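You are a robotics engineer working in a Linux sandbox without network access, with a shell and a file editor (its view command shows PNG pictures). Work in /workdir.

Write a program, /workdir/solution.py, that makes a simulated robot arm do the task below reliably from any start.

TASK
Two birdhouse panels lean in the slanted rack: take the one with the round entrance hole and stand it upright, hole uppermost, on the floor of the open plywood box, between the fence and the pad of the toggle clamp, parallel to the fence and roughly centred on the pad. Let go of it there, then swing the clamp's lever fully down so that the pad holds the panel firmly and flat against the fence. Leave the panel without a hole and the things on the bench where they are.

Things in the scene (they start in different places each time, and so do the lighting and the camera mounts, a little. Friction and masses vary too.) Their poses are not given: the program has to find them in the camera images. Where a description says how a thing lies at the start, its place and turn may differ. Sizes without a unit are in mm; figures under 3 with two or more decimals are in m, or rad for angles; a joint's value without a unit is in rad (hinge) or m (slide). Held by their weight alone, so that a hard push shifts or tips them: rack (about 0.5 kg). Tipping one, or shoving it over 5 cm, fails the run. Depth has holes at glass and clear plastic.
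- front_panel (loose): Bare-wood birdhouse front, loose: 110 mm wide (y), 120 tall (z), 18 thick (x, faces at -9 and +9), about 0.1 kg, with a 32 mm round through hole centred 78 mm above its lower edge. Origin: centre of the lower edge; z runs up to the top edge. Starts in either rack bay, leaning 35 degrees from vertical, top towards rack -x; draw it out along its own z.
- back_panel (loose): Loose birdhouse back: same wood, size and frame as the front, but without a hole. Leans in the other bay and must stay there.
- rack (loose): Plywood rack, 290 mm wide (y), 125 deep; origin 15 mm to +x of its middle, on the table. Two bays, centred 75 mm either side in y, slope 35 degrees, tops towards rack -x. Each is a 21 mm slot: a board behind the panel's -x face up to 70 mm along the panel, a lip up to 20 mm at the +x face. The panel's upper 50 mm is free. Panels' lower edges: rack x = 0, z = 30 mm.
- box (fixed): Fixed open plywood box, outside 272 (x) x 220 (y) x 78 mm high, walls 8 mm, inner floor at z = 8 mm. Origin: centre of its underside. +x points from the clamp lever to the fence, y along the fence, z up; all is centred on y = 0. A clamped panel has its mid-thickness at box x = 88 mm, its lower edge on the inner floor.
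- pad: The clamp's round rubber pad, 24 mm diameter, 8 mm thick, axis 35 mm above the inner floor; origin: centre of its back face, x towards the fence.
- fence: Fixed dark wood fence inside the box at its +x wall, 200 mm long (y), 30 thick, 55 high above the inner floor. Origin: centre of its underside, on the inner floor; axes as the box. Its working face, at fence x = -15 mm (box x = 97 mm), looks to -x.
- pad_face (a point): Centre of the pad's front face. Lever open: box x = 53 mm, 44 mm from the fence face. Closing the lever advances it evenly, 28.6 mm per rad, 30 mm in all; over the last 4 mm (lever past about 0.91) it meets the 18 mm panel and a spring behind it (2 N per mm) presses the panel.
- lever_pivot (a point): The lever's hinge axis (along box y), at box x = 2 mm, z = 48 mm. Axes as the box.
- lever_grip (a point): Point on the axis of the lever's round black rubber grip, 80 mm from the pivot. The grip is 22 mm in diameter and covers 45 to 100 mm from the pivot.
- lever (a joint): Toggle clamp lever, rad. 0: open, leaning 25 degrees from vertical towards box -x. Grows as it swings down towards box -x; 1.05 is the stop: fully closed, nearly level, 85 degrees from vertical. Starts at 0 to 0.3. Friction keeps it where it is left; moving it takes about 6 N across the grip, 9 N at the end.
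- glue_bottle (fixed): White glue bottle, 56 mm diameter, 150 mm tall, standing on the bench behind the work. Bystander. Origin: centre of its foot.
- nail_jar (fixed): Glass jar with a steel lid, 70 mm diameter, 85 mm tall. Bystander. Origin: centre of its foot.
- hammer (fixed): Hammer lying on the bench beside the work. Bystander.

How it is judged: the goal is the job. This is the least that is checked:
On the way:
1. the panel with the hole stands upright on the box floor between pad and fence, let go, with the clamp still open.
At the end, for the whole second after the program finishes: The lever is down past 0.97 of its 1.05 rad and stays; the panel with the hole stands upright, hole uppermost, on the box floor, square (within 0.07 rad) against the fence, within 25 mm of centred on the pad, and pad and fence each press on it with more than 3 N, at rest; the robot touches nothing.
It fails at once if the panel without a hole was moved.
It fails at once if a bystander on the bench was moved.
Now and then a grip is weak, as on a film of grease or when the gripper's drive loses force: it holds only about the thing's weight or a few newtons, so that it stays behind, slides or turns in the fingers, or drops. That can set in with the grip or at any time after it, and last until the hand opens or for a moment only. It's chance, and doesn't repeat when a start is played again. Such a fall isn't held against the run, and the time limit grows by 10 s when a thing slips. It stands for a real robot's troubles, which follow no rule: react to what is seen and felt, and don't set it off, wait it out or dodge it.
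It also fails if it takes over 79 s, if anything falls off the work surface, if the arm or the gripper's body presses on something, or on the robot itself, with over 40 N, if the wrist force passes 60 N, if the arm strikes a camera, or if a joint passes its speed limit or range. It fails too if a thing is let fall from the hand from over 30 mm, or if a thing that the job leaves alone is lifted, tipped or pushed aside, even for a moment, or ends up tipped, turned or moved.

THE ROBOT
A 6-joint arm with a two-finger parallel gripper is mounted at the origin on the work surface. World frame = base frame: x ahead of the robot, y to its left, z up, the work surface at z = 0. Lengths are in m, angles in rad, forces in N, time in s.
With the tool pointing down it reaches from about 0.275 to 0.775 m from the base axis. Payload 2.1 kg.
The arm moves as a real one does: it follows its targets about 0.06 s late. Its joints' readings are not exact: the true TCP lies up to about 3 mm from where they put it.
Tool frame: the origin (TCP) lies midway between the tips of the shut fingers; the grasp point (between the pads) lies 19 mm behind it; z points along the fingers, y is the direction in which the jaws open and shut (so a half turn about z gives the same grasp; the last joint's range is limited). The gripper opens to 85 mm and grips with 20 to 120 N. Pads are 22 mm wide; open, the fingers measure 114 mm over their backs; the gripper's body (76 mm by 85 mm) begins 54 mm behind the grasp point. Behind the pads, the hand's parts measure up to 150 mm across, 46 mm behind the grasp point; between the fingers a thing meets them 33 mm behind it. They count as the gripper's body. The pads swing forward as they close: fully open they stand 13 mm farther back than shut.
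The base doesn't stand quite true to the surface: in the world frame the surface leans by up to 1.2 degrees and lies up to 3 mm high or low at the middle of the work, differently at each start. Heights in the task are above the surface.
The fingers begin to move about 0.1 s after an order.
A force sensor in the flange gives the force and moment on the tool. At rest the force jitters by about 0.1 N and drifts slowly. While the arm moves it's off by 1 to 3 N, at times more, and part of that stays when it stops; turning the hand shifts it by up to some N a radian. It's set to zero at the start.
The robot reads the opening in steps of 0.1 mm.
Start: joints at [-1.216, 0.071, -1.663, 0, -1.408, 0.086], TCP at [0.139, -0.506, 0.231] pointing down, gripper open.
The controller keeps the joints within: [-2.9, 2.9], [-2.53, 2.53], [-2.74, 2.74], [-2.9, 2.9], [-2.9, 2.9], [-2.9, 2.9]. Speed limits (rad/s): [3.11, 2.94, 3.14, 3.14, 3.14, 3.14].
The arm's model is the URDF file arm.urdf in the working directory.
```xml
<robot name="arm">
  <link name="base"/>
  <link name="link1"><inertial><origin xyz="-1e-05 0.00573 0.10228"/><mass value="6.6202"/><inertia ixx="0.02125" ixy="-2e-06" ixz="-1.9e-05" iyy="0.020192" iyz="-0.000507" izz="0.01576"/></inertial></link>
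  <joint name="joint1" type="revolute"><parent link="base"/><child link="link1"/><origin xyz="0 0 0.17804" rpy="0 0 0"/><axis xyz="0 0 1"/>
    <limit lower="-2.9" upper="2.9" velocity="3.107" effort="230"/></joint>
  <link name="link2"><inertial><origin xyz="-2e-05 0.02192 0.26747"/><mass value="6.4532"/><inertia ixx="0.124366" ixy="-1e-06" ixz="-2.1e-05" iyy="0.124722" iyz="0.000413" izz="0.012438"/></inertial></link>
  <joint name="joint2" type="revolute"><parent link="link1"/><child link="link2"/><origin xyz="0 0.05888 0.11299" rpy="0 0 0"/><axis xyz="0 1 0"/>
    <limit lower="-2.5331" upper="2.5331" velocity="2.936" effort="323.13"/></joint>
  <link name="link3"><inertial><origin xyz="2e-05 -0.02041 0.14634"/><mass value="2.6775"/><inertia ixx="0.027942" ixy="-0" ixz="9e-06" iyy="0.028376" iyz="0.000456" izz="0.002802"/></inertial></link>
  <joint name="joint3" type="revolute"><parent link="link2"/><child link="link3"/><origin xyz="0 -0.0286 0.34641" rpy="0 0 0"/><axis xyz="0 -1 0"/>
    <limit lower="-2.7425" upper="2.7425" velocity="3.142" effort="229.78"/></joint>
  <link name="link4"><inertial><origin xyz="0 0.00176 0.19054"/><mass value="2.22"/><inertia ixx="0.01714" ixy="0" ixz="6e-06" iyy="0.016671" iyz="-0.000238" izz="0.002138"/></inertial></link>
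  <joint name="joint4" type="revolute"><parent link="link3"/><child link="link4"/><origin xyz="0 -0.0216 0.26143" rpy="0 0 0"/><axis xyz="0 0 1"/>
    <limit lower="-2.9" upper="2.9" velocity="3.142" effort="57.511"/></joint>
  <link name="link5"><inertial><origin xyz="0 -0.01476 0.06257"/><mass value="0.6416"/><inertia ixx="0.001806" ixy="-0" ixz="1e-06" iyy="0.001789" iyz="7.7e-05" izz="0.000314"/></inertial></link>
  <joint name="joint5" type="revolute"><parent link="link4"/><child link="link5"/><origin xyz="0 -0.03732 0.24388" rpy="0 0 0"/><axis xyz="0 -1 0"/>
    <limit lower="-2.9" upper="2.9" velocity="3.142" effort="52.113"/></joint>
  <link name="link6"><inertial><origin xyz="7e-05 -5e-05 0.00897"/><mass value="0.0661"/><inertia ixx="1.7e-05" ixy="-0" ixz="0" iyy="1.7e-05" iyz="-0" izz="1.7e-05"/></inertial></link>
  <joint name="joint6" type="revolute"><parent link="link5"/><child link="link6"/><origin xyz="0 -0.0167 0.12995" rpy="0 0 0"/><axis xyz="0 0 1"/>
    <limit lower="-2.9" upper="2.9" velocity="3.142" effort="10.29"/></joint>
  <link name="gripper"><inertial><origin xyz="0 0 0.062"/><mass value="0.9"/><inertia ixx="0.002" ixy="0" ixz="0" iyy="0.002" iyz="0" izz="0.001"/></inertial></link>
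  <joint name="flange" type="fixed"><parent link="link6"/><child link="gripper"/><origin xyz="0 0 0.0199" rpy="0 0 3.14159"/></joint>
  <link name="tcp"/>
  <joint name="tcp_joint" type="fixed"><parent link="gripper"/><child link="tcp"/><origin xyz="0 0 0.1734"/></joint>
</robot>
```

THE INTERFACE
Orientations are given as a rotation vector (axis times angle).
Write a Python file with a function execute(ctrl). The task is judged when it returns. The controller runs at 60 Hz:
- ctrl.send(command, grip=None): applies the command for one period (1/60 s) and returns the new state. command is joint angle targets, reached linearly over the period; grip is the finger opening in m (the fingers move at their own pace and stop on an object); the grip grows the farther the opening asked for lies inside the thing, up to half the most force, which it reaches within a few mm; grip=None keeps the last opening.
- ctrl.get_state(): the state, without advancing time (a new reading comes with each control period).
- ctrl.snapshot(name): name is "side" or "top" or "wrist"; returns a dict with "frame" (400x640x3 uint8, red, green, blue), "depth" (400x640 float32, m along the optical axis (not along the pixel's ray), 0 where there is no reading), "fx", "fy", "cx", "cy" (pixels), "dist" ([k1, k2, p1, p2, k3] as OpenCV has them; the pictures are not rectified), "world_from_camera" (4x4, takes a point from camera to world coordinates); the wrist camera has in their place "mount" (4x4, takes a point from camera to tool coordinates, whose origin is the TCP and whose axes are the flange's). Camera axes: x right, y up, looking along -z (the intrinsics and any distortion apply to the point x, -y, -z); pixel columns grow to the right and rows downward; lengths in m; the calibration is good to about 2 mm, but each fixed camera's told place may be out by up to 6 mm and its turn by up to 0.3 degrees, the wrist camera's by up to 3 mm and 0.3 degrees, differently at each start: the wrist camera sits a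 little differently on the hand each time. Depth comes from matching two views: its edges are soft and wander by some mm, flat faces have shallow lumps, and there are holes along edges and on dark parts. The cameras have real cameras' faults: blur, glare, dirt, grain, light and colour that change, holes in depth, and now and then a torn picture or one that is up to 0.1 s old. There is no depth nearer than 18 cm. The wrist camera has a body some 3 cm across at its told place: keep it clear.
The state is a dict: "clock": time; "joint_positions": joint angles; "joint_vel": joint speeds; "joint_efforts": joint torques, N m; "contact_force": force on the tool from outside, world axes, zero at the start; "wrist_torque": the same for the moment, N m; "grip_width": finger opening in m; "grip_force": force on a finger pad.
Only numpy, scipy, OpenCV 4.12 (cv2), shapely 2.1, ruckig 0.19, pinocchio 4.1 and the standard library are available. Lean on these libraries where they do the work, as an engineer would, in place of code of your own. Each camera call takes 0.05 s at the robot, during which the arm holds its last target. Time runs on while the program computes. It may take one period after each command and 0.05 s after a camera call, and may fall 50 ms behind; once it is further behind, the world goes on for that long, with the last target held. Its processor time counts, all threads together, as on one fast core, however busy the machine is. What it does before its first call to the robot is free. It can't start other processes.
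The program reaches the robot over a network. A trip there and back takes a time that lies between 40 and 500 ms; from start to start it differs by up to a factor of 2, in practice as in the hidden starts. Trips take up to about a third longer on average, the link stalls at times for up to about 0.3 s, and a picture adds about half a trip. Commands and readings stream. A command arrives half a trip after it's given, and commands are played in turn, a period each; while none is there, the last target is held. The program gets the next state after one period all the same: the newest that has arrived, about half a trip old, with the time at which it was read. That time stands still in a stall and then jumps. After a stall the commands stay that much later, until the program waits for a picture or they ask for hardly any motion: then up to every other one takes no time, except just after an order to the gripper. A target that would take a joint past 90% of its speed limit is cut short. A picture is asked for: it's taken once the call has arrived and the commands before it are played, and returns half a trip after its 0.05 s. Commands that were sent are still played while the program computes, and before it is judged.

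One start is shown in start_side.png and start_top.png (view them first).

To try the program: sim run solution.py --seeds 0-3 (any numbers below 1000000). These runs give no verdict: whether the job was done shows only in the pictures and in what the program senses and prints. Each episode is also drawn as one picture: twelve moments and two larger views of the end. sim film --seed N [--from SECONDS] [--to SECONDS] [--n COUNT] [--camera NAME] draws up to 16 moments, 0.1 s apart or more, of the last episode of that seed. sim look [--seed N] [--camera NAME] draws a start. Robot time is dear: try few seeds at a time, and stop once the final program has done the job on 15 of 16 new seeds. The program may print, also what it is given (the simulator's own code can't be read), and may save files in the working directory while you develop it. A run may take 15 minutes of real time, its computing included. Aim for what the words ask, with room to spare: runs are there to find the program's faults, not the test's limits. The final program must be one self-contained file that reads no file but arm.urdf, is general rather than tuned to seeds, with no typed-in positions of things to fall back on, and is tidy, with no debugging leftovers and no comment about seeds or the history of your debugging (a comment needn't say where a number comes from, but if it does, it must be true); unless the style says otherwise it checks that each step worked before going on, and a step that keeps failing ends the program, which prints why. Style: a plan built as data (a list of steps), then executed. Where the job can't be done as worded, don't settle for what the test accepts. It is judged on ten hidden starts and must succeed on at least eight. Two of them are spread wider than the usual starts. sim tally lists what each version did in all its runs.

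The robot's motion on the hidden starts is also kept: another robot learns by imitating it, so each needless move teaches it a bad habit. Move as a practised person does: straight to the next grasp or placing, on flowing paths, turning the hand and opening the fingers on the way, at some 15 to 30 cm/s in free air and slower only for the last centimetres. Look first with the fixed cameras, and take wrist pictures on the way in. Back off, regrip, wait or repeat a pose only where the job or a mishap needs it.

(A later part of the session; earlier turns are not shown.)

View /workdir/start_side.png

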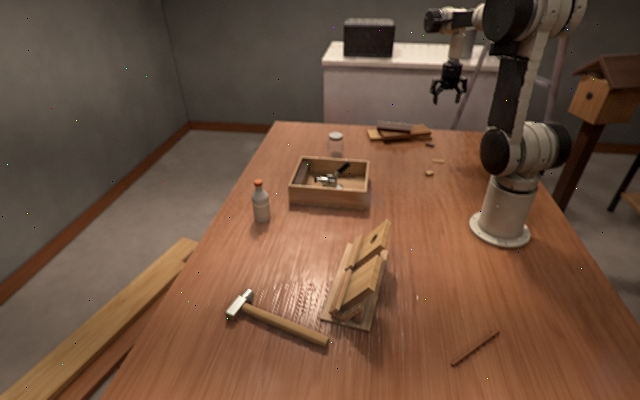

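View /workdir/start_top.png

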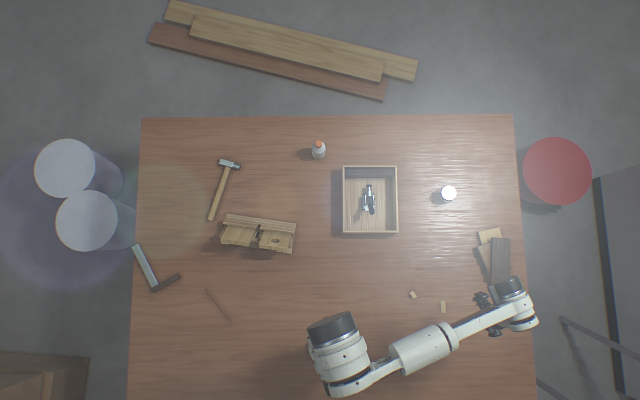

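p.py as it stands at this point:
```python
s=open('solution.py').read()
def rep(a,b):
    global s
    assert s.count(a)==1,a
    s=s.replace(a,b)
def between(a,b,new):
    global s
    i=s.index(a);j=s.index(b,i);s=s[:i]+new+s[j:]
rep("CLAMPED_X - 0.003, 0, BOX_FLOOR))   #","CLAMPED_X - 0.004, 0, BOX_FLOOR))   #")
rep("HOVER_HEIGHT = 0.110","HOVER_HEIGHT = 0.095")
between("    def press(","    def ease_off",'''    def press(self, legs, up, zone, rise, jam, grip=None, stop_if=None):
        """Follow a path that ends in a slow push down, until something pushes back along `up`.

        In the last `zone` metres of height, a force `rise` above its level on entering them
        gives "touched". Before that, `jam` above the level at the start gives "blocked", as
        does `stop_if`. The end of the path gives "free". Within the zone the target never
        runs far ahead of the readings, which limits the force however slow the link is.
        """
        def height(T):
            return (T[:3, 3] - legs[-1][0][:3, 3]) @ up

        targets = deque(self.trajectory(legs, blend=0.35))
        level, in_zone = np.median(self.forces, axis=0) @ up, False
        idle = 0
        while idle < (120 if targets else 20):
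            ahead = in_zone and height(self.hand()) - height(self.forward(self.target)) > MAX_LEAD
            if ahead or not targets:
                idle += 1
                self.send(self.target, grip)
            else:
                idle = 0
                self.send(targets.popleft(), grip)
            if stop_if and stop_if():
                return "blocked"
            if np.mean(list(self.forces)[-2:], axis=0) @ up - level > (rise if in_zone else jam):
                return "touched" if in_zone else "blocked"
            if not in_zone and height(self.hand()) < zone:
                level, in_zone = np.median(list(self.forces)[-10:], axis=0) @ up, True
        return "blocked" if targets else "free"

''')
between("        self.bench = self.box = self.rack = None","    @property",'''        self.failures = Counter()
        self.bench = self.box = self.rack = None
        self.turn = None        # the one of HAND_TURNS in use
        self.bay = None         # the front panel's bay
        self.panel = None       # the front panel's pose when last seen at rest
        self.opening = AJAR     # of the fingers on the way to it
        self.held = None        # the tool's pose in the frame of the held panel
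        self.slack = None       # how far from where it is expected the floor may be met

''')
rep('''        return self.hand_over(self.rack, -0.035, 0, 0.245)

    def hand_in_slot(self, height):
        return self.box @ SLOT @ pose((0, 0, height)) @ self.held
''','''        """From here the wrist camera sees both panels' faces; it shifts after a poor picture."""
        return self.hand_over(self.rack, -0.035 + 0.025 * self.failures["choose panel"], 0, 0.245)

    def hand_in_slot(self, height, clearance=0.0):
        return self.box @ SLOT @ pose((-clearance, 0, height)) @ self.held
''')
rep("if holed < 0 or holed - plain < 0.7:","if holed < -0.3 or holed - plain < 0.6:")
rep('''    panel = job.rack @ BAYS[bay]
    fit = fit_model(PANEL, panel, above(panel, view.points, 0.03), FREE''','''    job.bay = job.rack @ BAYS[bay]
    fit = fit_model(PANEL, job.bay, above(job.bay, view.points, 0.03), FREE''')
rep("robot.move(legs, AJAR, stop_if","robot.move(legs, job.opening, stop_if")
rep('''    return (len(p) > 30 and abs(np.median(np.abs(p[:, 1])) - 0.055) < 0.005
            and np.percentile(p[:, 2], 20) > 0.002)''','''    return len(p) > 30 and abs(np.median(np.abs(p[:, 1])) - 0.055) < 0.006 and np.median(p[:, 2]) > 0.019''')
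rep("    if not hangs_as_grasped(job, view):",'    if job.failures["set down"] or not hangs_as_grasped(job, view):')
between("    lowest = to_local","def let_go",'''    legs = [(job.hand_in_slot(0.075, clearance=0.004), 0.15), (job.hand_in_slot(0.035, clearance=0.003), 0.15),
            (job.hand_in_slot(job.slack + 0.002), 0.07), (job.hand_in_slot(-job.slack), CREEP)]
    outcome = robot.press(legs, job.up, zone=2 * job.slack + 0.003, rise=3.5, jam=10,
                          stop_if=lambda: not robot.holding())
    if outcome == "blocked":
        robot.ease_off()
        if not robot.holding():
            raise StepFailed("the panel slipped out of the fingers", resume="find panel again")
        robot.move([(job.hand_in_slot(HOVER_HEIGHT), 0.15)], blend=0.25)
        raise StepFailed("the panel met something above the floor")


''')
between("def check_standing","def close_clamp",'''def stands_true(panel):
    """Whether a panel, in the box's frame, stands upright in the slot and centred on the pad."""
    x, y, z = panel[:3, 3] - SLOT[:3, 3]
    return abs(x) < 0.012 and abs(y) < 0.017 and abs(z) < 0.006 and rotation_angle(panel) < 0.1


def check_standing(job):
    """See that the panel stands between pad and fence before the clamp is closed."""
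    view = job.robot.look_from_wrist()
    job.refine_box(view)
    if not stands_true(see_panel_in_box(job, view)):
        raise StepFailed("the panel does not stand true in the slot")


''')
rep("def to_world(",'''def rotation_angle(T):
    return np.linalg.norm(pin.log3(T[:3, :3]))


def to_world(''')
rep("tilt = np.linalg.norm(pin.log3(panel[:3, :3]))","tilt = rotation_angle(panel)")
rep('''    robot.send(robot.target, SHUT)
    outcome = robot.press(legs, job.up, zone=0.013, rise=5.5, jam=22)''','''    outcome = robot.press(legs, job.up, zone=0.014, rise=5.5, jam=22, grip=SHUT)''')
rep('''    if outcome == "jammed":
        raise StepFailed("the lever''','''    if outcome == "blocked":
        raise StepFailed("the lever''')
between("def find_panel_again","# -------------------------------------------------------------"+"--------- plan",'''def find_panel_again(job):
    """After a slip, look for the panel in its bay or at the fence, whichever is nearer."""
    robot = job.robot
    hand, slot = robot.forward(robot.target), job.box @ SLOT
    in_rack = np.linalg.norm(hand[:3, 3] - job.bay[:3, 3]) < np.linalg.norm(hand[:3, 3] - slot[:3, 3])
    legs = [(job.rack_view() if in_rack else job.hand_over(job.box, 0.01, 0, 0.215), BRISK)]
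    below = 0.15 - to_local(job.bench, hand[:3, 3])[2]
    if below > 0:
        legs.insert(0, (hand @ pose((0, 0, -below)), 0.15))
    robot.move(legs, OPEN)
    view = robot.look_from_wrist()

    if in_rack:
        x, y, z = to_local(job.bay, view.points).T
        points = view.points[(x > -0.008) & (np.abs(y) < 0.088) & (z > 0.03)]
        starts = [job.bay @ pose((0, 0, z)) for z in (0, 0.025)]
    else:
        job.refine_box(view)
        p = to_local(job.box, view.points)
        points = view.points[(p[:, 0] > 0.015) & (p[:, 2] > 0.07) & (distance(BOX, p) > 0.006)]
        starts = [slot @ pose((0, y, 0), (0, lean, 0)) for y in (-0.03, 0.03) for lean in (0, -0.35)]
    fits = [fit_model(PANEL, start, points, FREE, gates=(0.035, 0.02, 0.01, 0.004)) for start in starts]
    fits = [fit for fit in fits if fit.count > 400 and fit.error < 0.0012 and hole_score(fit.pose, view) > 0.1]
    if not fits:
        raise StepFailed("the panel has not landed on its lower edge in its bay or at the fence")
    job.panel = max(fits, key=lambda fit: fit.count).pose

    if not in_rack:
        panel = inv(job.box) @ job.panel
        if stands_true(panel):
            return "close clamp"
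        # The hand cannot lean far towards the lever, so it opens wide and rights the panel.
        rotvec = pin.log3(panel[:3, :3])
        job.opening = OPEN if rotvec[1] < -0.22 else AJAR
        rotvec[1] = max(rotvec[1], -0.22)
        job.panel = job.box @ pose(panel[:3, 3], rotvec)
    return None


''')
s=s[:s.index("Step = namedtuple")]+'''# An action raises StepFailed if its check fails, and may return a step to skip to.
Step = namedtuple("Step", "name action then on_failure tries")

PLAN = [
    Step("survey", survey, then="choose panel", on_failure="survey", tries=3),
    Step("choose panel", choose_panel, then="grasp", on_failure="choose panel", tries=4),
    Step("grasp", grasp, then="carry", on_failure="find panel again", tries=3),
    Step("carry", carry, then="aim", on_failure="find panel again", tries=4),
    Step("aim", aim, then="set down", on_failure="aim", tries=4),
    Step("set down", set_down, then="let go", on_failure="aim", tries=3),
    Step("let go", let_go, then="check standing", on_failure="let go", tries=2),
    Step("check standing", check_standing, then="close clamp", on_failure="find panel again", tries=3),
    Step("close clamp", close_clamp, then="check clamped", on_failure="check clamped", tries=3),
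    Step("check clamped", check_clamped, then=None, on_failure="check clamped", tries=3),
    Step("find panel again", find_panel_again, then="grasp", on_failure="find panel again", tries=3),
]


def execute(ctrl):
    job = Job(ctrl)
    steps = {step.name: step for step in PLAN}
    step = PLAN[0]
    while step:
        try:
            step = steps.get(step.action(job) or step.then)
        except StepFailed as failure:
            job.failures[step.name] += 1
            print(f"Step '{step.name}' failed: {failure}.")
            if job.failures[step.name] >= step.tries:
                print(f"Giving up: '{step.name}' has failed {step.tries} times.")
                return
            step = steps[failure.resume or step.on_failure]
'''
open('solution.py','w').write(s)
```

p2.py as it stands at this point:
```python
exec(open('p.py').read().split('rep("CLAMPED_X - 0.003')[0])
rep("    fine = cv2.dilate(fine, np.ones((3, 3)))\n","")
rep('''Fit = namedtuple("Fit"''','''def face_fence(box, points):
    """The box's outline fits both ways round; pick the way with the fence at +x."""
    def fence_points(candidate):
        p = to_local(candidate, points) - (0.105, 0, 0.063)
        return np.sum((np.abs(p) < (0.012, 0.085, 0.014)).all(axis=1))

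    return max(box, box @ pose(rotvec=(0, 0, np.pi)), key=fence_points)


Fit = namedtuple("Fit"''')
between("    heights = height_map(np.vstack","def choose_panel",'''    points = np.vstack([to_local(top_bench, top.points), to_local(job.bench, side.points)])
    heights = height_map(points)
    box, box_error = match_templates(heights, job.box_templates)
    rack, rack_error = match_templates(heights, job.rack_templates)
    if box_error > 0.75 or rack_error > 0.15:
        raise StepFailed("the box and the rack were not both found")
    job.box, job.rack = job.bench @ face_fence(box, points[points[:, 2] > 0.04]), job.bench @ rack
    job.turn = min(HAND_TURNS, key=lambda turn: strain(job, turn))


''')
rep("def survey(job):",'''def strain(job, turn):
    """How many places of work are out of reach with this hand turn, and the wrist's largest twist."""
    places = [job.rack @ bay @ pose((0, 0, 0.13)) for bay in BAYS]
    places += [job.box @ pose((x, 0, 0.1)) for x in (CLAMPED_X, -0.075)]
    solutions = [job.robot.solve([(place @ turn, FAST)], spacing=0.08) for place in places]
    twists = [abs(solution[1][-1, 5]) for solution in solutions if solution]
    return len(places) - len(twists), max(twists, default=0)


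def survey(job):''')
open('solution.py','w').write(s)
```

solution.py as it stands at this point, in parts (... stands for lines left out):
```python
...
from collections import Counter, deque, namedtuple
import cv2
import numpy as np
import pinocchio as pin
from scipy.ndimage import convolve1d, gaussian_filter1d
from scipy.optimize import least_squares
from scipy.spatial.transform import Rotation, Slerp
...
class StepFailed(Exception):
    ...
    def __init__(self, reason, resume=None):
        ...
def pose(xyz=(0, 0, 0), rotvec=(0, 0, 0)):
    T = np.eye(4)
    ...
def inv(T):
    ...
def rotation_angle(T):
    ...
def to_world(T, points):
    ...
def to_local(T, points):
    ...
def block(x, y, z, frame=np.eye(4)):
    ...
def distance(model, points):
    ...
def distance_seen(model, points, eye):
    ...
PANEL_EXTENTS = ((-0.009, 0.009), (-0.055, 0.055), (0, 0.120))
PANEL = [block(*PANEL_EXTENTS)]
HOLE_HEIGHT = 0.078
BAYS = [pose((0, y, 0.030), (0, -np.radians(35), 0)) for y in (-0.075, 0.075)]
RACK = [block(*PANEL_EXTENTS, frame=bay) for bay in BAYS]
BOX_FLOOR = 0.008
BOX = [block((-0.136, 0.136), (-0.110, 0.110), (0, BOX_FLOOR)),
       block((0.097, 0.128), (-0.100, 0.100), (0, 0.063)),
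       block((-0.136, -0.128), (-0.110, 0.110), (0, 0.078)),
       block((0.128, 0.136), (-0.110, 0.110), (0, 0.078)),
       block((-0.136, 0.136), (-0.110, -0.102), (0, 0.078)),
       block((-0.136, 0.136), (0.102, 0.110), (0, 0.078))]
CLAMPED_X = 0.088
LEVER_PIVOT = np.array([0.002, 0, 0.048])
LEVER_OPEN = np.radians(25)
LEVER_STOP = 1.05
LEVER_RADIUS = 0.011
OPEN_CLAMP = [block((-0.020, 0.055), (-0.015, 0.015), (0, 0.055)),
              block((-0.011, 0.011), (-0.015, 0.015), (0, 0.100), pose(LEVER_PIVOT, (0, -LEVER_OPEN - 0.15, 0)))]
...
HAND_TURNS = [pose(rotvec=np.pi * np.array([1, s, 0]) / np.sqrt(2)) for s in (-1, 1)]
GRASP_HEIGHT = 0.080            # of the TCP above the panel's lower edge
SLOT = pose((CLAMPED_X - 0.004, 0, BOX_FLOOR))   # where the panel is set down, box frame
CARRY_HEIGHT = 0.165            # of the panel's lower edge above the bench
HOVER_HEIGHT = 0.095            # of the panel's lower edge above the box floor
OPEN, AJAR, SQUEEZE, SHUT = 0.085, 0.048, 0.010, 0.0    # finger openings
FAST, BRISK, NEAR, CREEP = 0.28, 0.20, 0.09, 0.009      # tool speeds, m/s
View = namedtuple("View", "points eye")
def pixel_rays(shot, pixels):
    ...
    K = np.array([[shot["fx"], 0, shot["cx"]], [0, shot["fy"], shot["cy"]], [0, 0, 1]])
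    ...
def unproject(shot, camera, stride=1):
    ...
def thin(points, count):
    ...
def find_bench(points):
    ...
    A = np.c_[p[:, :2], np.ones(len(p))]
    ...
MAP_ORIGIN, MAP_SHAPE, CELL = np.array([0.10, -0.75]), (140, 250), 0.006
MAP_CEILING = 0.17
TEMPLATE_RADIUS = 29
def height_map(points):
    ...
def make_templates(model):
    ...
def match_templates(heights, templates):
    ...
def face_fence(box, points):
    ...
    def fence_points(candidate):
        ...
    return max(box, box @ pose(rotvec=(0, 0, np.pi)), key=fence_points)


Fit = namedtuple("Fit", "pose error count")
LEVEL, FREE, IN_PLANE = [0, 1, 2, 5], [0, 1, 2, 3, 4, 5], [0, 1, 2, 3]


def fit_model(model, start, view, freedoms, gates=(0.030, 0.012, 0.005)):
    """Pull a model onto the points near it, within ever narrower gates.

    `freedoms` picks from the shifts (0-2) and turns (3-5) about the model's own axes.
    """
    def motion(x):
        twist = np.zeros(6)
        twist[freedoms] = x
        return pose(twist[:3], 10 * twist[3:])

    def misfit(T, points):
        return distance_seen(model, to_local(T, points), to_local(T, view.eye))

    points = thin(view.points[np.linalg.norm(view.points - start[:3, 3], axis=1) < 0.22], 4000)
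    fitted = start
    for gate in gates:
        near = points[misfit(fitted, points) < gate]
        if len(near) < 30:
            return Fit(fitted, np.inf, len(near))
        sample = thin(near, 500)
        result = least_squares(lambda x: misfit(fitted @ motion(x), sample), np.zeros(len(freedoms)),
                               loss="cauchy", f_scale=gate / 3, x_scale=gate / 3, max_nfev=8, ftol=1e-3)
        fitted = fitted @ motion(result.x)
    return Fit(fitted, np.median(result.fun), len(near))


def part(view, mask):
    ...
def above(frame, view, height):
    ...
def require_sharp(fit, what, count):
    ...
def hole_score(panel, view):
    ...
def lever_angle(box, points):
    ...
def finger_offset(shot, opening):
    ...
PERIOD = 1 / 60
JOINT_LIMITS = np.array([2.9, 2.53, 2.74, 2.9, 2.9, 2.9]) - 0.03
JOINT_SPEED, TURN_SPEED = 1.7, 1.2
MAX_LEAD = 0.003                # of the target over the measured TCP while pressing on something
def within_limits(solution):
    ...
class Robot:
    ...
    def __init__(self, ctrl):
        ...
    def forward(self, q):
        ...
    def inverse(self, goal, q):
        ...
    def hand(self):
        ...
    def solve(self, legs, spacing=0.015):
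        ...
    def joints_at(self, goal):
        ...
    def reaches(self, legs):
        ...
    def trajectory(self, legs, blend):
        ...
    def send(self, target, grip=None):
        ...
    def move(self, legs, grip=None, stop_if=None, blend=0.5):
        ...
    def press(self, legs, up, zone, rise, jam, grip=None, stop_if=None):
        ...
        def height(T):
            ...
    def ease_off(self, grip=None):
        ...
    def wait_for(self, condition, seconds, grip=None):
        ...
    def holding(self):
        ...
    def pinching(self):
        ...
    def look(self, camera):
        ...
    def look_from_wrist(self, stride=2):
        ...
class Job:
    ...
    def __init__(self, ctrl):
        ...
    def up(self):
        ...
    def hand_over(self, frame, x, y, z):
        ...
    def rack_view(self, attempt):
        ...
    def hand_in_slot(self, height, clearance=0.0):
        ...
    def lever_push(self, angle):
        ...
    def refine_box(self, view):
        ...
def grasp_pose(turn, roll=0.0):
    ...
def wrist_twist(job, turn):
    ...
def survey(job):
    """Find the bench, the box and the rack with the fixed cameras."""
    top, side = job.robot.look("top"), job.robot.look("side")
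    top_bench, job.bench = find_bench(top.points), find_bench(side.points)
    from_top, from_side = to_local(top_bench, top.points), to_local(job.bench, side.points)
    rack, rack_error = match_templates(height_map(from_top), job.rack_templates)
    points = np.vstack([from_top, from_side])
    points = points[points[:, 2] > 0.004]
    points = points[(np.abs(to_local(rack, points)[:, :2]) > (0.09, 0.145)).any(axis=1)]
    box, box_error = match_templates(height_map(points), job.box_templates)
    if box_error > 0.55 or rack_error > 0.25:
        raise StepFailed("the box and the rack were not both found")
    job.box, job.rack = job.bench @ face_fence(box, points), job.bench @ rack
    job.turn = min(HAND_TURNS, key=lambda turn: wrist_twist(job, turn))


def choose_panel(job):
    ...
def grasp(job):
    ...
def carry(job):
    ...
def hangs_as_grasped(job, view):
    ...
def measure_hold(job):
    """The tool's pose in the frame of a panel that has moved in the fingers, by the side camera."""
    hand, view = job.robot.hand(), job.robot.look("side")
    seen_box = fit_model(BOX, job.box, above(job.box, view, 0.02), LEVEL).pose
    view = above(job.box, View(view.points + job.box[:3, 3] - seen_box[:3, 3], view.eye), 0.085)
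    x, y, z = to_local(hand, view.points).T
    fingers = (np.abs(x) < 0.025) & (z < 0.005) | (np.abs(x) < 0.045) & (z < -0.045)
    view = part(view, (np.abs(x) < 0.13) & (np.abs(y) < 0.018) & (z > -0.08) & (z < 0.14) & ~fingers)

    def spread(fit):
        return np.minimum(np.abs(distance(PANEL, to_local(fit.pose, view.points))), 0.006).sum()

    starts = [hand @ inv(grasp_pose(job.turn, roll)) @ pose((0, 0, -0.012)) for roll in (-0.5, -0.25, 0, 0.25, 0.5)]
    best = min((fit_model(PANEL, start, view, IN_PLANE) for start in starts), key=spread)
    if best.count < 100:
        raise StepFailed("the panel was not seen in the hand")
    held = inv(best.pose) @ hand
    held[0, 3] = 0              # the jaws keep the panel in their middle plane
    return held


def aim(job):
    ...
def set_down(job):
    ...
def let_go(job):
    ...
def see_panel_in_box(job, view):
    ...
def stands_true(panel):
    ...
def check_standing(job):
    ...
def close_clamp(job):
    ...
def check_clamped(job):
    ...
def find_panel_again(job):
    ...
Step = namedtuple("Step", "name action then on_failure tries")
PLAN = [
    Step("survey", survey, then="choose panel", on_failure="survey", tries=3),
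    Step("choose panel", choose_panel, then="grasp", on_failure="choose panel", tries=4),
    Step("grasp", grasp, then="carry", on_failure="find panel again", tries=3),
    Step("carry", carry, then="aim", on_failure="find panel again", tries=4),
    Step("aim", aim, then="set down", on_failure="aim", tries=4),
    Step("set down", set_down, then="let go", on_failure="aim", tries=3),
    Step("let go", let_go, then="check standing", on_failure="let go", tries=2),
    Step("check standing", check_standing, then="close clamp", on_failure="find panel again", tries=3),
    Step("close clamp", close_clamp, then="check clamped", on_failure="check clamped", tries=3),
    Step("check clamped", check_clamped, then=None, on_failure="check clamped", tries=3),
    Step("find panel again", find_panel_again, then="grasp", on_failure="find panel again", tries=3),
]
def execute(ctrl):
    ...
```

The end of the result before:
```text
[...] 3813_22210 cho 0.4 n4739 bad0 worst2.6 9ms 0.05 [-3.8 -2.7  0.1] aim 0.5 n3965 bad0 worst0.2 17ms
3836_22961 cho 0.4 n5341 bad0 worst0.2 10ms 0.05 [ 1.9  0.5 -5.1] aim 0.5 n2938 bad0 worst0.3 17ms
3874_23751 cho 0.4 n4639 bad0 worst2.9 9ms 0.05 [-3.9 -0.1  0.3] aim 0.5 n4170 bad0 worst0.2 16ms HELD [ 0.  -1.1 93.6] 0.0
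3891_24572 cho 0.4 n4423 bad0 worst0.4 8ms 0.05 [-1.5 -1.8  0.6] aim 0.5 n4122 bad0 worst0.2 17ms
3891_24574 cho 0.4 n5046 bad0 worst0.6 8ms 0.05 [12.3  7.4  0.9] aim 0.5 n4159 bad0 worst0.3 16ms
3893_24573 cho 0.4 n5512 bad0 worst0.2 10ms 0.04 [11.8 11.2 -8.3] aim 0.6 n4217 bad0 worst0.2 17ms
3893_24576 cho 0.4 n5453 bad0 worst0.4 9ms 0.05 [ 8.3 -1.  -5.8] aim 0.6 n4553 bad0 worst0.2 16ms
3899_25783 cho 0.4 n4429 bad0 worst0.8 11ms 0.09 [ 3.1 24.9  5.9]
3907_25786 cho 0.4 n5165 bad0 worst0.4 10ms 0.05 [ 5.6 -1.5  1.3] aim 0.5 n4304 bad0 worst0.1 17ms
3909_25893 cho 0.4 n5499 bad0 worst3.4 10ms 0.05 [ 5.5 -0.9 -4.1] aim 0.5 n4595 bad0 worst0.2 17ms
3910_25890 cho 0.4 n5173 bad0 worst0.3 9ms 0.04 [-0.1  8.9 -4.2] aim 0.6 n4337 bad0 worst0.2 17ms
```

```bash
cd /workdir; cat > p8.py <<'E'
exec(open('p.py').read().split('rep("CLAMPED_X - 0.003')[0])
rep("gates=(0.030, 0.012, 0.005)):","gates=(0.030, 0.012, 0.005), solid=False):")
rep('''about the model's own axes.
''','''about the model's own axes.
    Only faces turned to the camera count, unless `solid`, which suits a smeared, edge-on view.
''')
rep('''        return distance_seen(model, to_local(T''','''        if solid:
            return np.abs(distance(model, to_local(T, points)))
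        return distance_seen(model, to_local(T''')
rep("fit_model(PANEL, start, view, IN_PLANE) for start in starts), key=spread)","fit_model(PANEL, start, view, IN_PLANE, gates=(0.02, 0.01, 0.005), solid=True)\n                for start in starts), key=spread)")
between("    from_top, from_side","    points = points[(np.abs(to_local(rack",'''    points = np.vstack([to_local(top_bench, top.points), to_local(job.bench, side.points)])
    points = points[points[:, 2] > 0.004]
    rack, rack_error = match_templates(height_map(points), job.rack_templates)
''')
rep("rack_error > 0.25","rack_error > 0.15")
open('solution.py','w').write(s)
E
python3 p8.py; sed -i 's/range(12)/range(0)/' t7.py; OMP_NUM_THREADS=1 python3 t7.py | grep HELD | sed 's/cho.*HELD//'; cat solution.py
```

```text
3569_14730  [ 0.   1.4 97.7] 0.26
3586_15631  [ 0.  -7.2 86. ] -0.24
3609_16536  [  0.   -3.5 104.4] 0.02
3800_21446  [ 0.   5.  98.7] -0.09
3874_23751  [ 0.  -1.2 93.6] 0.01
"""Take the birdhouse front out of the rack, stand it at the fence and close the clamp.

The job is the list PLAN near the end of this file. Lengths are in m and angles
in rad. Poses are 4x4 matrices, in the world frame unless said otherwise.
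"""
from collections import Counter, deque, namedtuple

import cv2
import numpy as np
import pinocchio as pin
from scipy.ndimage import convolve1d, gaussian_filter1d
from scipy.optimize import least_squares
from scipy.spatial.transform import Rotation, Slerp

cv2.setNumThreads(1)


class StepFailed(Exception):
    """A step's check did not pass. `resume` overrides where the plan goes on."""

    def __init__(self, reason, resume=None):
        super().__init__(reason)
        self.resume = resume


# ------------------------------------------------------------------ geometry

def pose(xyz=(0, 0, 0), rotvec=(0, 0, 0)):
    T = np.eye(4)
    T[:3, :3] = pin.exp3(np.asarray(rotvec, float))
    T[:3, 3] = xyz
    return T


def inv(T):
    return np.linalg.inv(T)


def rotation_angle(T):
    return np.linalg.norm(pin.log3(T[:3, :3]))


def to_world(T, points):
    return points @ T[:3, :3].T + T[:3, 3]


def to_local(T, points):
    return (points - T[:3, 3]) @ T[:3, :3]


def block(x, y, z, frame=np.eye(4)):
    """A cuboid, given by its extents in `frame`, as (centre pose, half sizes)."""
    low, high = np.array([x, y, z]).T
    return frame @ pose((low + high) / 2), (high - low) / 2


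def distance(model, points):
    """Signed distance of points from a model, which is a list of blocks."""
    nearest = np.full(len(points), np.inf)
    for centre, half in model:
        d = np.abs(to_local(centre, points)) - half
        outside = np.linalg.norm(np.maximum(d, 0), axis=1)
        nearest = np.minimum(nearest, outside + np.minimum(d.max(axis=1), 0))
    return nearest


def distance_seen(model, points, eye):
    """Distance of points from those faces of a model that are turned towards `eye`."""
    nearest = np.full(len(points), np.inf)
    for centre, half in model:
        p, e = to_local(centre, points), to_local(centre, eye)
        beyond = np.maximum(np.abs(p) - half, 0) ** 2
        total = beyond.sum(axis=1)
        for axis in np.flatnonzero(np.abs(e) > half):
            across = p[:, axis] - np.copysign(half[axis], e[axis])
            nearest = np.minimum(nearest, total - beyond[:, axis] + across ** 2)
    return np.sqrt(np.minimum(nearest, 1.0))


PANEL_EXTENTS = ((-0.009, 0.009), (-0.055, 0.055), (0, 0.120))
PANEL = [block(*PANEL_EXTENTS)]
HOLE_HEIGHT = 0.078
BAYS = [pose((0, y, 0.030), (0, -np.radians(35), 0)) for y in (-0.075, 0.075)]
RACK = [block(*PANEL_EXTENTS, frame=bay) for bay in BAYS]
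BOX_FLOOR = 0.008
BOX = [block((-0.136, 0.136), (-0.110, 0.110), (0, BOX_FLOOR)),
       block((0.097, 0.128), (-0.100, 0.100), (0, 0.063)),
       block((-0.136, -0.128), (-0.110, 0.110), (0, 0.078)),
       block((0.128, 0.136), (-0.110, 0.110), (0, 0.078)),
       block((-0.136, 0.136), (-0.110, -0.102), (0, 0.078)),
       block((-0.136, 0.136), (0.102, 0.110), (0, 0.078))]
CLAMPED_X = 0.088
LEVER_PIVOT = np.array([0.002, 0, 0.048])
LEVER_OPEN = np.radians(25)
LEVER_STOP = 1.05
LEVER_RADIUS = 0.011
OPEN_CLAMP = [block((-0.020, 0.055), (-0.015, 0.015), (0, 0.055)),
              block((-0.011, 0.011), (-0.015, 0.015), (0, 0.100), pose(LEVER_PIVOT, (0, -LEVER_OPEN - 0.15, 0)))]

# The tool pointing along -z of a frame with its jaws along x: both half turns.
HAND_TURNS = [pose(rotvec=np.pi * np.array([1, s, 0]) / np.sqrt(2)) for s in (-1, 1)]
GRASP_HEIGHT = 0.080            # of the TCP above the panel's lower edge
SLOT = pose((CLAMPED_X - 0.004, 0, BOX_FLOOR))   # where the panel is set down, box frame
CARRY_HEIGHT = 0.165            # of the panel's lower edge above the bench
HOVER_HEIGHT = 0.095            # of the panel's lower edge above the box floor

OPEN, AJAR, SQUEEZE, SHUT = 0.085, 0.048, 0.010, 0.0    # finger openings
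FAST, BRISK, NEAR, CREEP = 0.28, 0.20, 0.09, 0.009      # tool speeds, m/s


# ---------------------------------------------------------------- perception

View = namedtuple("View", "points eye")


def pixel_rays(shot, pixels):
    """Rays of unit depth through pixels, in the camera's frame."""
    K = np.array([[shot["fx"], 0, shot["cx"]], [0, shot["fy"], shot["cy"]], [0, 0, 1]])
    n = cv2.undistortPoints(np.float32(pixels)[:, None], K, np.array(shot["dist"]))[:, 0]
    return np.c_[n[:, 0], -n[:, 1], -np.ones(len(n))]


def unproject(shot, camera, stride=1):
    rows, cols = (stride * i for i in np.nonzero(shot["depth"][::stride, ::stride] > 0))
    if len(rows) == 0:
        raise StepFailed("the picture has no depth")
    points = pixel_rays(shot, np.c_[cols, rows]) * shot["depth"][rows, cols, None]
    return View(to_world(camera, points), camera[:3, 3])


def thin(points, count):
    return points[::max(1, len(points) // count)]


def find_bench(points):
    """The frame of the work surface, which leans a little against the world's."""
    near = (np.abs(points[:, 2]) < 0.03) & (np.hypot(*points[:, :2].T) < 0.8) & (points[:, 0] > 0.15)
    p = thin(points[near], 3000)
    if len(p) < 500:
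        raise StepFailed("the bench is not in view")
    A = np.c_[p[:, :2], np.ones(len(p))]
    a, b, c = least_squares(lambda x: A @ x - p[:, 2], np.zeros(3), jac=lambda x: A,
                            loss="cauchy", f_scale=0.003).x
    return pose((0, 0, c), (b, -a, 0))


MAP_ORIGIN, MAP_SHAPE, CELL = np.array([0.10, -0.75]), (140, 250), 0.006
MAP_CEILING = 0.17
TEMPLATE_RADIUS = 29


def height_map(points):
    """Highest point in each cell of the bench; points are in the bench's frame."""
    cells = np.round((points[:, :2] - MAP_ORIGIN) / CELL).astype(int)
    keep = ((cells >= 0) & (cells < MAP_SHAPE)).all(axis=1) & (points[:, 2] < MAP_CEILING)
    heights = np.zeros(MAP_SHAPE, np.float32)
    np.maximum.at(heights, tuple(cells[keep].T), points[keep, 2])
    return heights


def make_templates(model):
    """Height maps of a model at every turn, as (yaw, heights, weights)."""
    axis = np.arange(-3 * TEMPLATE_RADIUS - 1, 3 * TEMPLATE_RADIUS + 2) * CELL / 3
    x, y = np.meshgrid(axis, axis, indexing="ij")
    fine = np.zeros(x.shape, np.float32)
    for z in np.arange(0.003, MAP_CEILING, 0.005):
        inside = distance(model, np.c_[x.ravel(), y.ravel(), np.full(x.size, z)]) <= 0.001
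        fine[inside.reshape(x.shape)] = z
    fine = cv2.dilate(fine, np.ones((3, 3)))
    middle = (len(axis) - 1) / 2
    templates = []
    for degrees in range(-180, 180, 6):
        turn = cv2.getRotationMatrix2D((middle, middle), degrees, 1)
        heights = cv2.warpAffine(fine, turn, fine.shape, flags=cv2.INTER_NEAREST)[1::3, 1::3].copy()
        weights = np.float32(heights > 0) / np.sum(heights ** 2)
        templates.append((np.radians(degrees), heights, weights))
    return templates


def match_templates(heights, templates):
    """The best pose on the bench and its squared error, which is 1 on a bare bench."""
    found = []
    for yaw, template, weights in templates:
        error = (1 + cv2.matchTemplate(heights ** 2, weights, cv2.TM_CCORR)
                 - 2 * cv2.matchTemplate(heights, template * weights, cv2.TM_CCORR))
        least, _, (col, row), _ = cv2.minMaxLoc(error)
        xy = MAP_ORIGIN + (np.array([row, col]) + TEMPLATE_RADIUS) * CELL
        found.append((pose((*xy, 0), (0, 0, yaw)), least))
    return min(found, key=lambda f: f[1])


def face_fence(box, points):
    """The box's outline fits both ways round; pick the way with the fence at +x."""
    def fence_points(candidate):
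        p = to_local(candidate, points) - (0.105, 0, 0.063)
        return np.sum((np.abs(p) < (0.012, 0.085, 0.014)).all(axis=1))

    return max(box, box @ pose(rotvec=(0, 0, np.pi)), key=fence_points)


Fit = namedtuple("Fit", "pose error count")
LEVEL, FREE, IN_PLANE = [0, 1, 2, 5], [0, 1, 2, 3, 4, 5], [0, 1, 2, 3]


def fit_model(model, start, view, freedoms, gates=(0.030, 0.012, 0.005), solid=False):
    """Pull a model onto the points near it, within ever narrower gates.

    `freedoms` picks from the shifts (0-2) and turns (3-5) about the model's own axes.
    Only faces turned to the camera count, unless `solid`, which suits a smeared, edge-on view.
    """
    def motion(x):
        twist = np.zeros(6)
        twist[freedoms] = x
        return pose(twist[:3], 10 * twist[3:])

    def misfit(T, points):
        if solid:
            return np.abs(distance(model, to_local(T, points)))
        return distance_seen(model, to_local(T, points), to_local(T, view.eye))

    points = thin(view.points[np.linalg.norm(view.points - start[:3, 3], axis=1) < 0.22], 4000)
    fitted = start
    for gate in gates:
        near = points[misfit(fitted, points) < gate]
        if len(near) < 30:
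            return Fit(fitted, np.inf, len(near))
        sample = thin(near, 500)
        result = least_squares(lambda x: misfit(fitted @ motion(x), sample), np.zeros(len(freedoms)),
                               loss="cauchy", f_scale=gate / 3, x_scale=gate / 3, max_nfev=8, ftol=1e-3)
        fitted = fitted @ motion(result.x)
    return Fit(fitted, np.median(result.fun), len(near))


def part(view, mask):
    return View(view.points[mask], view.eye)


def above(frame, view, height):
    return part(view, to_local(frame, view.points)[:, 2] > height)


def require_sharp(fit, what, count):
    """The pose of a fit to wrist-camera points, if the fit can be trusted."""
    if fit.count < count or fit.error > 0.0012:
        raise StepFailed(f"the {what} was not seen clearly")
    return fit.pose


def hole_score(panel, view):
    """Near 1 if the camera sees into a hole in this panel, near -1 if it sees wood there."""
    points, eye = to_local(panel, view.points), to_local(panel, view.eye)
    side = np.sign(eye[0])
    behind = PANEL_EXTENTS[0][1] - side * points[:, 0]
    points, behind = points[behind > -0.003], behind[behind > -0.003]
    crossing = points + (eye - points) * (behind / (side * (eye[0] - points[:, 0])))[:, None]
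    behind = behind[np.hypot(crossing[:, 1], crossing[:, 2] - HOLE_HEIGHT) < 0.012]
    return np.sum(np.where(behind > 0.003, 1, -1)) / (len(behind) + 10)


def lever_angle(box, points):
    """The lever's angle from the points along the top of its grip, or None."""
    p = to_local(box, points) - LEVER_PIVOT
    reach = np.hypot(p[:, 0], p[:, 2])
    on_grip = (np.abs(p[:, 1]) < 0.006) & (reach > 0.05) & (reach < 0.095) & (p[:, 0] < 0) & (p[:, 2] > 0)
    if on_grip.sum() < 15:
        return None
    angles = np.arctan2(-p[on_grip, 0], p[on_grip, 2]) + np.arcsin(LEVER_RADIUS / reach[on_grip])
    return np.median(angles) - LEVER_OPEN


def finger_offset(shot, opening):
    """How far along tool y the wrist camera sees the middle of the open jaws (0 if unclear)."""
    mount, grey = np.array(shot["mount"]), shot["frame"].mean(axis=2)
    tips = []
    for side in (-1, 1):
        x, y, z = to_local(mount, np.array([0, side * opening / 2, -0.017]))
        col, row = round(shot["cx"] - shot["fx"] * x / z), round(shot["cy"] + shot["fy"] * y / z)
        cols = col - int(np.sign(x)) * np.arange(-18, 19)      # from the dark finger inwards
        strip = grey[row - 8:row + 9, cols]
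        profile = np.minimum(strip, np.median(strip[:, :5]) + 35).mean(axis=0)
        edge = cols[np.argmax(gaussian_filter1d(profile, 1.0, order=1))]
        tips.append(to_world(mount, -z * pixel_rays(shot, [(edge, row)]))[0, 1])
    offset = np.mean(tips)
    return offset if abs(tips[1] - tips[0] - opening) < 0.004 and abs(offset) < 0.005 else 0.0


# -------------------------------------------------------------------- motion

PERIOD = 1 / 60
JOINT_LIMITS = np.array([2.9, 2.53, 2.74, 2.9, 2.9, 2.9]) - 0.03
JOINT_SPEED, TURN_SPEED = 1.7, 1.2
MAX_LEAD = 0.003                # of the target over the measured TCP while pressing on something


def within_limits(solution):
    return solution is not None and (np.abs(solution[1]) < JOINT_LIMITS).all()


class Robot:
    """Smooth tool paths, the gripper and the cameras. A path is a list of legs (pose, speed)."""

    def __init__(self, ctrl):
        self.ctrl = ctrl
        self.model = pin.buildModelFromUrdf("arm.urdf")
        self.data = self.model.createData()
        self.tcp = self.model.getFrameId("tcp")
        self.state = ctrl.get_state()
        self.target = np.array(self.state["joint_positions"])
        self.forces = deque([self.state["contact_force"]], maxlen=24)
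        self.camera_shift = None

    def forward(self, q):
        pin.framesForwardKinematics(self.model, self.data, q)
        return self.data.oMf[self.tcp].homogeneous

    def inverse(self, goal, q):
        goal = pin.SE3(goal)
        for _ in range(20):
            error = pin.log6(pin.SE3(self.forward(q)).actInv(goal)).vector
            if error @ error < 1e-9:
                return q
            J = pin.computeFrameJacobian(self.model, self.data, q, self.tcp)
            q = q + np.linalg.solve(J.T @ J + 1e-6 * np.eye(6), J.T @ error)
        return None

    def hand(self):
        """The measured tool pose."""
        return self.forward(np.array(self.state["joint_positions"]))

    def solve(self, legs, spacing=0.015):
        """Times and joint angles along straight legs, or None where there is no solution."""
        times, nodes = [0.0], [self.target]
        start = self.forward(self.target)
        for goal, speed in legs:
            ends = Rotation.from_matrix([start[:3, :3], goal[:3, :3]])
            length = np.linalg.norm(goal[:3, 3] - start[:3, 3])
            angle = (ends[0].inv() * ends[1]).magnitude()
            count = int(max(length, angle / 4) / spacing) + 1
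            duration = max(length / speed, angle / TURN_SPEED, 1e-4) / count
            shares = np.arange(1, count + 1) / count
            for share, rotation in zip(shares, Slerp([0, 1], ends)(shares).as_matrix()):
                node = start + share * (goal - start)
                node[:3, :3] = rotation
                q = self.inverse(node, nodes[-1])
                if q is None:
                    return None
                times.append(times[-1] + max(duration, np.abs(q - nodes[-1]).max() / JOINT_SPEED))
                nodes.append(q)
            start = goal
        return np.array(times), np.array(nodes)

    def joints_at(self, goal):
        """Joint angles for a pose, with the last joint within a half turn of zero."""
        solution = self.solve([(goal, FAST)], spacing=0.08)
        if solution is None:
            raise StepFailed("the work is out of the arm's reach")
        q = solution[1][-1]
        q[5] = (q[5] + np.pi) % (2 * np.pi) - np.pi
        return q

    def reaches(self, legs):
        return within_limits(self.solve(legs, spacing=0.03))

    def trajectory(self, legs, blend):
< truncated lines 370-476 >
...'s pose in the frame of the held panel
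        self.shifted = False    # whether the panel seems to have moved in the fingers

    @property
    def up(self):
        return self.bench[:3, 2]

    def hand_over(self, frame, x, y, z):
        return frame @ pose((x, y, z)) @ self.turn

    def rack_view(self, attempt):
        """From here the wrist camera sees both panels' faces; each new attempt shifts the view."""
        return self.hand_over(self.rack, -0.035 + 0.025 * attempt, 0, 0.245)

    def hand_in_slot(self, height, clearance=0.0):
        return self.box @ SLOT @ pose((-clearance, 0, height)) @ self.held

    def lever_push(self, angle):
        """The shut fingertips' pose against the top of the lever's grip at this angle."""
        lever = pose(LEVER_PIVOT, (0, -LEVER_OPEN - angle, 0))
        x, _, z = to_world(lever, np.array([LEVER_RADIUS, 0, 0.080]))
        return self.hand_over(self.box, x + 0.008, 0, z)

    def refine_box(self, view):
        fit = fit_model(BOX, self.box, above(self.box, view, 0.02), LEVEL)
        self.box = require_sharp(fit, "box", 800)


def grasp_pose(turn, roll=0.0):
    """The tool in the panel's frame; `roll` swings the wrist aside in the panel's plane."""
    pivot = pose((0, 0, GRASP_HEIGHT + 0.019 + 0.025 * abs(roll)), (roll, 0, 0))
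    return pivot @ pose((0, 0, -0.019)) @ turn


def wrist_twist(job, turn):
    """The last joint's largest angle at the rack and the box with this hand turn."""
    places = [job.rack @ bay @ pose((0, 0, 0.13)) for bay in BAYS]
    places += [job.box @ pose((x, 0, 0.1)) for x in (CLAMPED_X, -0.075)]
    return max(abs(job.robot.joints_at(place @ turn)[5]) for place in places)


def survey(job):
    """Find the bench, the box and the rack with the fixed cameras."""
    top, side = job.robot.look("top"), job.robot.look("side")
    top_bench, job.bench = find_bench(top.points), find_bench(side.points)
    points = np.vstack([to_local(top_bench, top.points), to_local(job.bench, side.points)])
    points = points[points[:, 2] > 0.004]
    rack, rack_error = match_templates(height_map(points), job.rack_templates)
    points = points[(np.abs(to_local(rack, points)[:, :2]) > (0.09, 0.145)).any(axis=1)]
    box, box_error = match_templates(height_map(points), job.box_templates)
    if box_error > 0.55 or rack_error > 0.15:
        raise StepFailed("the box and the rack were not both found")
    job.box, job.rack = job.bench @ face_fence(box, points), job.bench @ rack
    job.turn = min(HAND_TURNS, key=lambda turn: wrist_twist(job, turn))


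def choose_panel(job):
    """Look at the rack on the way in and tell the panels apart."""
    robot, goal = job.robot, job.rack_view(job.failures["choose panel"])
    halfway = robot.forward((robot.target + robot.joints_at(goal)) / 2)     # fixes which way the hand turns
    halfway[:3, 3] = (robot.forward(robot.target)[:3, 3] + goal[:3, 3]) / 2
    robot.move([(halfway, FAST), (goal, FAST)], OPEN)
    view = robot.look_from_wrist()
    fit = fit_model(RACK, job.rack, above(job.rack, view, 0.065), LEVEL)
    job.rack = require_sharp(fit, "rack", 800)
    (plain, _), (holed, bay) = sorted((hole_score(job.rack @ b, view), i) for i, b in enumerate(BAYS))
    if holed < -0.3 or holed - plain < 0.6:
        raise StepFailed("the panels could not be told apart")
    job.bay = job.rack @ BAYS[bay]
    fit = fit_model(PANEL, job.bay, above(job.bay, view, 0.03), FREE, gates=(0.008, 0.004))
    job.panel = require_sharp(fit, "front panel", 400)


def grasp(job):
    """Come in along the panel and close on its top edge."""
    robot = job.robot
    for stand_off, roll in ((0.065, 0), (0.05, 0), (0.05, 0.2), (0.05, -0.2), (0.05, 0.4), (0.05, -0.4)):
        job.held = grasp_pose(job.turn, roll)
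        legs = [(job.panel @ pose((0, 0, height)) @ job.held, speed)
                for height, speed in ((stand_off, BRISK), (0.025, 0.14), (0, NEAR))]
        if robot.reaches(legs):
            break
    job.shifted = False
    level = np.median(robot.forces, axis=0)
    if not robot.move(legs, job.opening, stop_if=lambda: np.linalg.norm(robot.state["contact_force"] - level) > 20):
        raise StepFailed("the hand met something on its way to the panel")
    robot.wait_for(lambda: robot.state["grip_width"] < 0.0185, 1.2, SQUEEZE)
    robot.wait_for(lambda: robot.state["grip_force"] > 15, 0.15)
    if not robot.holding():
        raise StepFailed("the fingers did not close on the panel")


def carry(job):
    """Draw the panel out along itself and bring it upright over the slot."""
    robot = job.robot
    hover = job.box @ SLOT @ pose((0, 0, HOVER_HEIGHT))
    for draw in (0.065, 0.05, 0.04):
        drawn = job.panel @ pose((0, 0, draw))
        start, end = to_local(job.bench, np.array([drawn[:3, 3], hover[:3, 3]]))
        legs = [(job.panel @ pose((0, 0, 0.02)) @ job.held, NEAR), (drawn @ job.held, 0.15)]
        if np.linalg.norm(end[:2] - start[:2]) > 0.1:
            leaning = Slerp([0, 1], Rotation.from_matrix([drawn[:3, :3], hover[:3, :3]]))
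            for way, righted, speed in ((0.04, 0.45, BRISK), (0.75, 1, FAST)):
                x, y, _ = start + way * (end - start)
                via = pose(to_world(job.bench, np.array([x, y, CARRY_HEIGHT])), leaning(righted).as_rotvec())
                legs.append((via @ job.held, speed))
        legs.append((hover @ job.held, BRISK))
        if robot.reaches(legs):
            break
    if not robot.move(legs, stop_if=lambda: not robot.holding()):
        raise StepFailed("the panel slipped out of the fingers")


def hangs_as_grasped(job, view):
    """Whether the lower end of the panel's narrow side is where the grasp put it."""
    p = to_local(job.robot.hand() @ inv(job.held), view.points)
    p = p[(np.abs(p[:, 0]) < 0.007) & (np.abs(p[:, 1]) < 0.09) & (p[:, 2] > -0.04) & (p[:, 2] < 0.06)]
    return (len(p) > 30 and abs(np.median(np.abs(p[:, 1])) - 0.055) < 0.006
            and np.percentile(p[:, 2], 20) > 0.007)


def measure_hold(job):
    """The tool's pose in the frame of a panel that has moved in the fingers, by the side camera."""
    hand, view = job.robot.hand(), job.robot.look("side")
    seen_box = fit_model(BOX, job.box, above(job.box, view, 0.02), LEVEL).pose
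    view = above(job.box, View(view.points + job.box[:3, 3] - seen_box[:3, 3], view.eye), 0.085)
    x, y, z = to_local(hand, view.points).T
    fingers = (np.abs(x) < 0.025) & (z < 0.005) | (np.abs(x) < 0.045) & (z < -0.045)
    view = part(view, (np.abs(x) < 0.13) & (np.abs(y) < 0.018) & (z > -0.08) & (z < 0.14) & ~fingers)

    def spread(fit):
        return np.minimum(np.abs(distance(PANEL, to_local(fit.pose, view.points))), 0.006).sum()

    starts = [hand @ inv(grasp_pose(job.turn, roll)) @ pose((0, 0, -0.012)) for roll in (-0.5, -0.25, 0, 0.25, 0.5)]
    best = min((fit_model(PANEL, start, view, IN_PLANE, gates=(0.02, 0.01, 0.005), solid=True)
                for start in starts), key=spread)
    if best.count < 100:
        raise StepFailed("the panel was not seen in the hand")
    held = inv(best.pose) @ hand
    held[0, 3] = 0              # the jaws keep the panel in their middle plane
    return held


def aim(job):
    """Measure the box from close by and check how the panel hangs."""
    robot = job.robot
    view = robot.look_from_wrist(stride=1)
    if not robot.holding():
        raise StepFailed("the panel slipped out of the fingers", resume="find panel again")
    job.refine_box(view)
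    if job.shifted or robot.pinching() or not hangs_as_grasped(job, view):
        job.held, job.shifted = measure_hold(job), True


def set_down(job):
    """Lower the panel beside the fence until the floor carries it."""
    robot = job.robot
    slack = 0.012 if job.shifted else 0.006
    legs = [(job.hand_in_slot(0.075, clearance=0.004), 0.15), (job.hand_in_slot(0.035, clearance=0.003), 0.15),
            (job.hand_in_slot(slack + 0.002), 0.07), (job.hand_in_slot(-slack), CREEP)]
    outcome = robot.press(legs, job.up, zone=2 * slack + 0.003, rise=3.5, jam=10,
                          stop_if=lambda: not robot.holding() or (robot.pinching() and not job.shifted))
    if outcome == "blocked":
        robot.ease_off()
        if not robot.holding():
            raise StepFailed("the panel slipped out of the fingers", resume="find panel again")
        job.shifted = True
        robot.move([(job.hand_in_slot(HOVER_HEIGHT), 0.15)], blend=0.25)
        raise StepFailed("the panel slid or met something above the floor")


def let_go(job):
    """Open the fingers and rise off the panel towards the lever."""
    robot = job.robot
    robot.ease_off(AJAR)
    if not robot.wait_for(lambda: robot.state["grip_width"] > 0.022, 1.5):
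        raise StepFailed("the fingers did not open")
    robot.move([(job.hand_in_slot(0.06), 0.17), (job.hand_over(job.box, 0.035, 0, 0.18), BRISK)])


def see_panel_in_box(job, view):
    """The standing panel's pose in the box's frame."""
    x, _, z = to_local(job.box, view.points).T
    fit = fit_model(PANEL, job.box @ SLOT, part(view, (x > 0.03) & (z > 0.085)), FREE)
    return inv(job.box) @ require_sharp(fit, "standing panel", 200)


def stands_true(panel):
    """Whether a panel, in the box's frame, stands upright in the slot and centred on the pad."""
    x, y, z = panel[:3, 3] - SLOT[:3, 3]
    return abs(x) < 0.012 and abs(y) < 0.017 and abs(z) < 0.006 and rotation_angle(panel) < 0.1


def check_standing(job):
    """See that the panel stands between pad and fence before the clamp is closed."""
    view = job.robot.look_from_wrist()
    job.refine_box(view)
    if not stands_true(see_panel_in_box(job, view)):
        raise StepFailed("the panel does not stand true in the slot")


def close_clamp(job):
    """Push the lever round its arc with the shut fingertips, down to its stop."""
    robot = job.robot
    arc = [(job.lever_push(angle), NEAR) for angle in np.linspace(-0.05, 0.9, 10)]
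    legs = [(job.lever_push(-0.15), 0.13), *arc, (job.lever_push(LEVER_STOP - 0.07), 0.05),
            (job.lever_push(LEVER_STOP + 0.11), CREEP)]
    outcome = robot.press(legs, job.up, zone=0.014, rise=5.5, jam=22, grip=SHUT)
    x = to_local(job.box, robot.hand()[:3, 3])[0]
    robot.move([(job.hand_over(job.box, x + 0.03, 0, 0.175), BRISK)], blend=0.35)
    if outcome == "blocked":
        raise StepFailed("the lever jammed before its stop")


def check_clamped(job):
    """See that the lever is down and the panel lies flat against the fence."""
    view = job.robot.look_from_wrist()
    job.refine_box(view)
    angle, panel = lever_angle(job.box, view.points), see_panel_in_box(job, view)
    if angle is None:
        raise StepFailed("the lever was not seen")
    if angle < LEVER_STOP - 0.045:
        raise StepFailed(f"the lever stands at {angle:.2f} rad", resume="close clamp")
    tilt = rotation_angle(panel)
    if abs(panel[0, 3] - CLAMPED_X) > 0.004 or abs(panel[1, 3]) > 0.025 or tilt > 0.06:
        raise StepFailed("the panel is not clamped flat against the fence")
    print(f"Clamped: lever {angle:.2f} rad, panel {1000 * panel[1, 3]:+.0f} mm off the pad, tilt {tilt:.3f} rad")


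def find_panel_again(job):
    """After a slip, look for the panel in its bay or at the fence, whichever is nearer."""
    robot = job.robot
    hand, slot = robot.forward(robot.target), job.box @ SLOT
    in_rack = np.linalg.norm(hand[:3, 3] - job.bay[:3, 3]) < np.linalg.norm(hand[:3, 3] - slot[:3, 3])
    # Each new try looks from another place, in case the last one saw the panel edge-on.
    attempt = job.failures["find panel again"]
    box_view = job.hand_over(job.box, (-0.04, 0.07, 0.01)[attempt % 3], 0, 0.215)
    legs = [(job.rack_view(attempt) if in_rack else box_view, BRISK)]
    below = 0.15 - to_local(job.bench, hand[:3, 3])[2]
    if below > 0:
        legs.insert(0, (hand @ pose((0, 0, -below)), 0.15))
    robot.move(legs, OPEN)
    view = robot.look_from_wrist()

    if in_rack:
        x, y, z = to_local(job.bay, view.points).T
        loose = part(view, (x > -0.008) & (np.abs(y) < 0.088) & (z > 0.03))
        starts = [job.bay @ pose((0, 0, z)) for z in (0, 0.025)]
    else:
        job.refine_box(view)
        p = to_local(job.box, view.points)
        loose = part(view, (p[:, 0] > 0.015) & (p[:, 2] > 0.07) & (distance(BOX, p) > 0.006))
        starts = [slot @ pose((0, y, 0), (0, lean, 0)) for y in (-0.03, 0.03) for lean in (0, -0.35)]
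    fits = [fit_model(PANEL, start, loose, FREE, gates=(0.035, 0.02, 0.01, 0.004)) for start in starts]
    fits = [fit for fit in fits if fit.count > 400 and fit.error < 0.0012 and hole_score(fit.pose, view) > 0.1]
    if not fits:
        raise StepFailed("the panel has not landed on its lower edge in its bay or at the fence")
    job.panel = max(fits, key=lambda fit: fit.count).pose

    if not in_rack:
        panel = inv(job.box) @ job.panel
        if stands_true(panel):
            return "close clamp"
        # The hand cannot lean far towards the lever, so it opens wide and rights the panel.
        rotvec = pin.log3(panel[:3, :3])
        job.opening = OPEN if rotvec[1] < -0.22 else AJAR
        rotvec[1] = max(rotvec[1], -0.22)
        job.panel = job.box @ pose(panel[:3, 3], rotvec)
    return None


# ---------------------------------------------------------------------- plan

# An action raises StepFailed if its check fails, and may return a step to skip to.
Step = namedtuple("Step", "name action then on_failure tries")

PLAN = [
    Step("survey", survey, then="choose panel", on_failure="survey", tries=3),
    Step("choose panel", choose_panel, then="grasp", on_failure="choose panel", tries=4),
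    Step("grasp", grasp, then="carry", on_failure="find panel again", tries=3),
    Step("carry", carry, then="aim", on_failure="find panel again", tries=4),
    Step("aim", aim, then="set down", on_failure="aim", tries=4),
    Step("set down", set_down, then="let go", on_failure="aim", tries=3),
    Step("let go", let_go, then="check standing", on_failure="let go", tries=2),
    Step("check standing", check_standing, then="close clamp", on_failure="find panel again", tries=3),
    Step("close clamp", close_clamp, then="check clamped", on_failure="check clamped", tries=3),
    Step("check clamped", check_clamped, then=None, on_failure="check clamped", tries=3),
    Step("find panel again", find_panel_again, then="grasp", on_failure="find panel again", tries=3),
]


def execute(ctrl):
    job = Job(ctrl)
    steps = {step.name: step for step in PLAN}
    step = PLAN[0]
    while step:
        try:
            step = steps.get(step.action(job) or step.then)
        except StepFailed as failure:
            job.failures[step.name] += 1
            print(f"Step '{step.name}' failed: {failure}.")
            if job.failures[step.name] >= step.tries:
                print(f"Giving up: '{step.name}' has failed {step.tries} times.")
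                return
            step = steps[failure.resume or step.on_failure]
```

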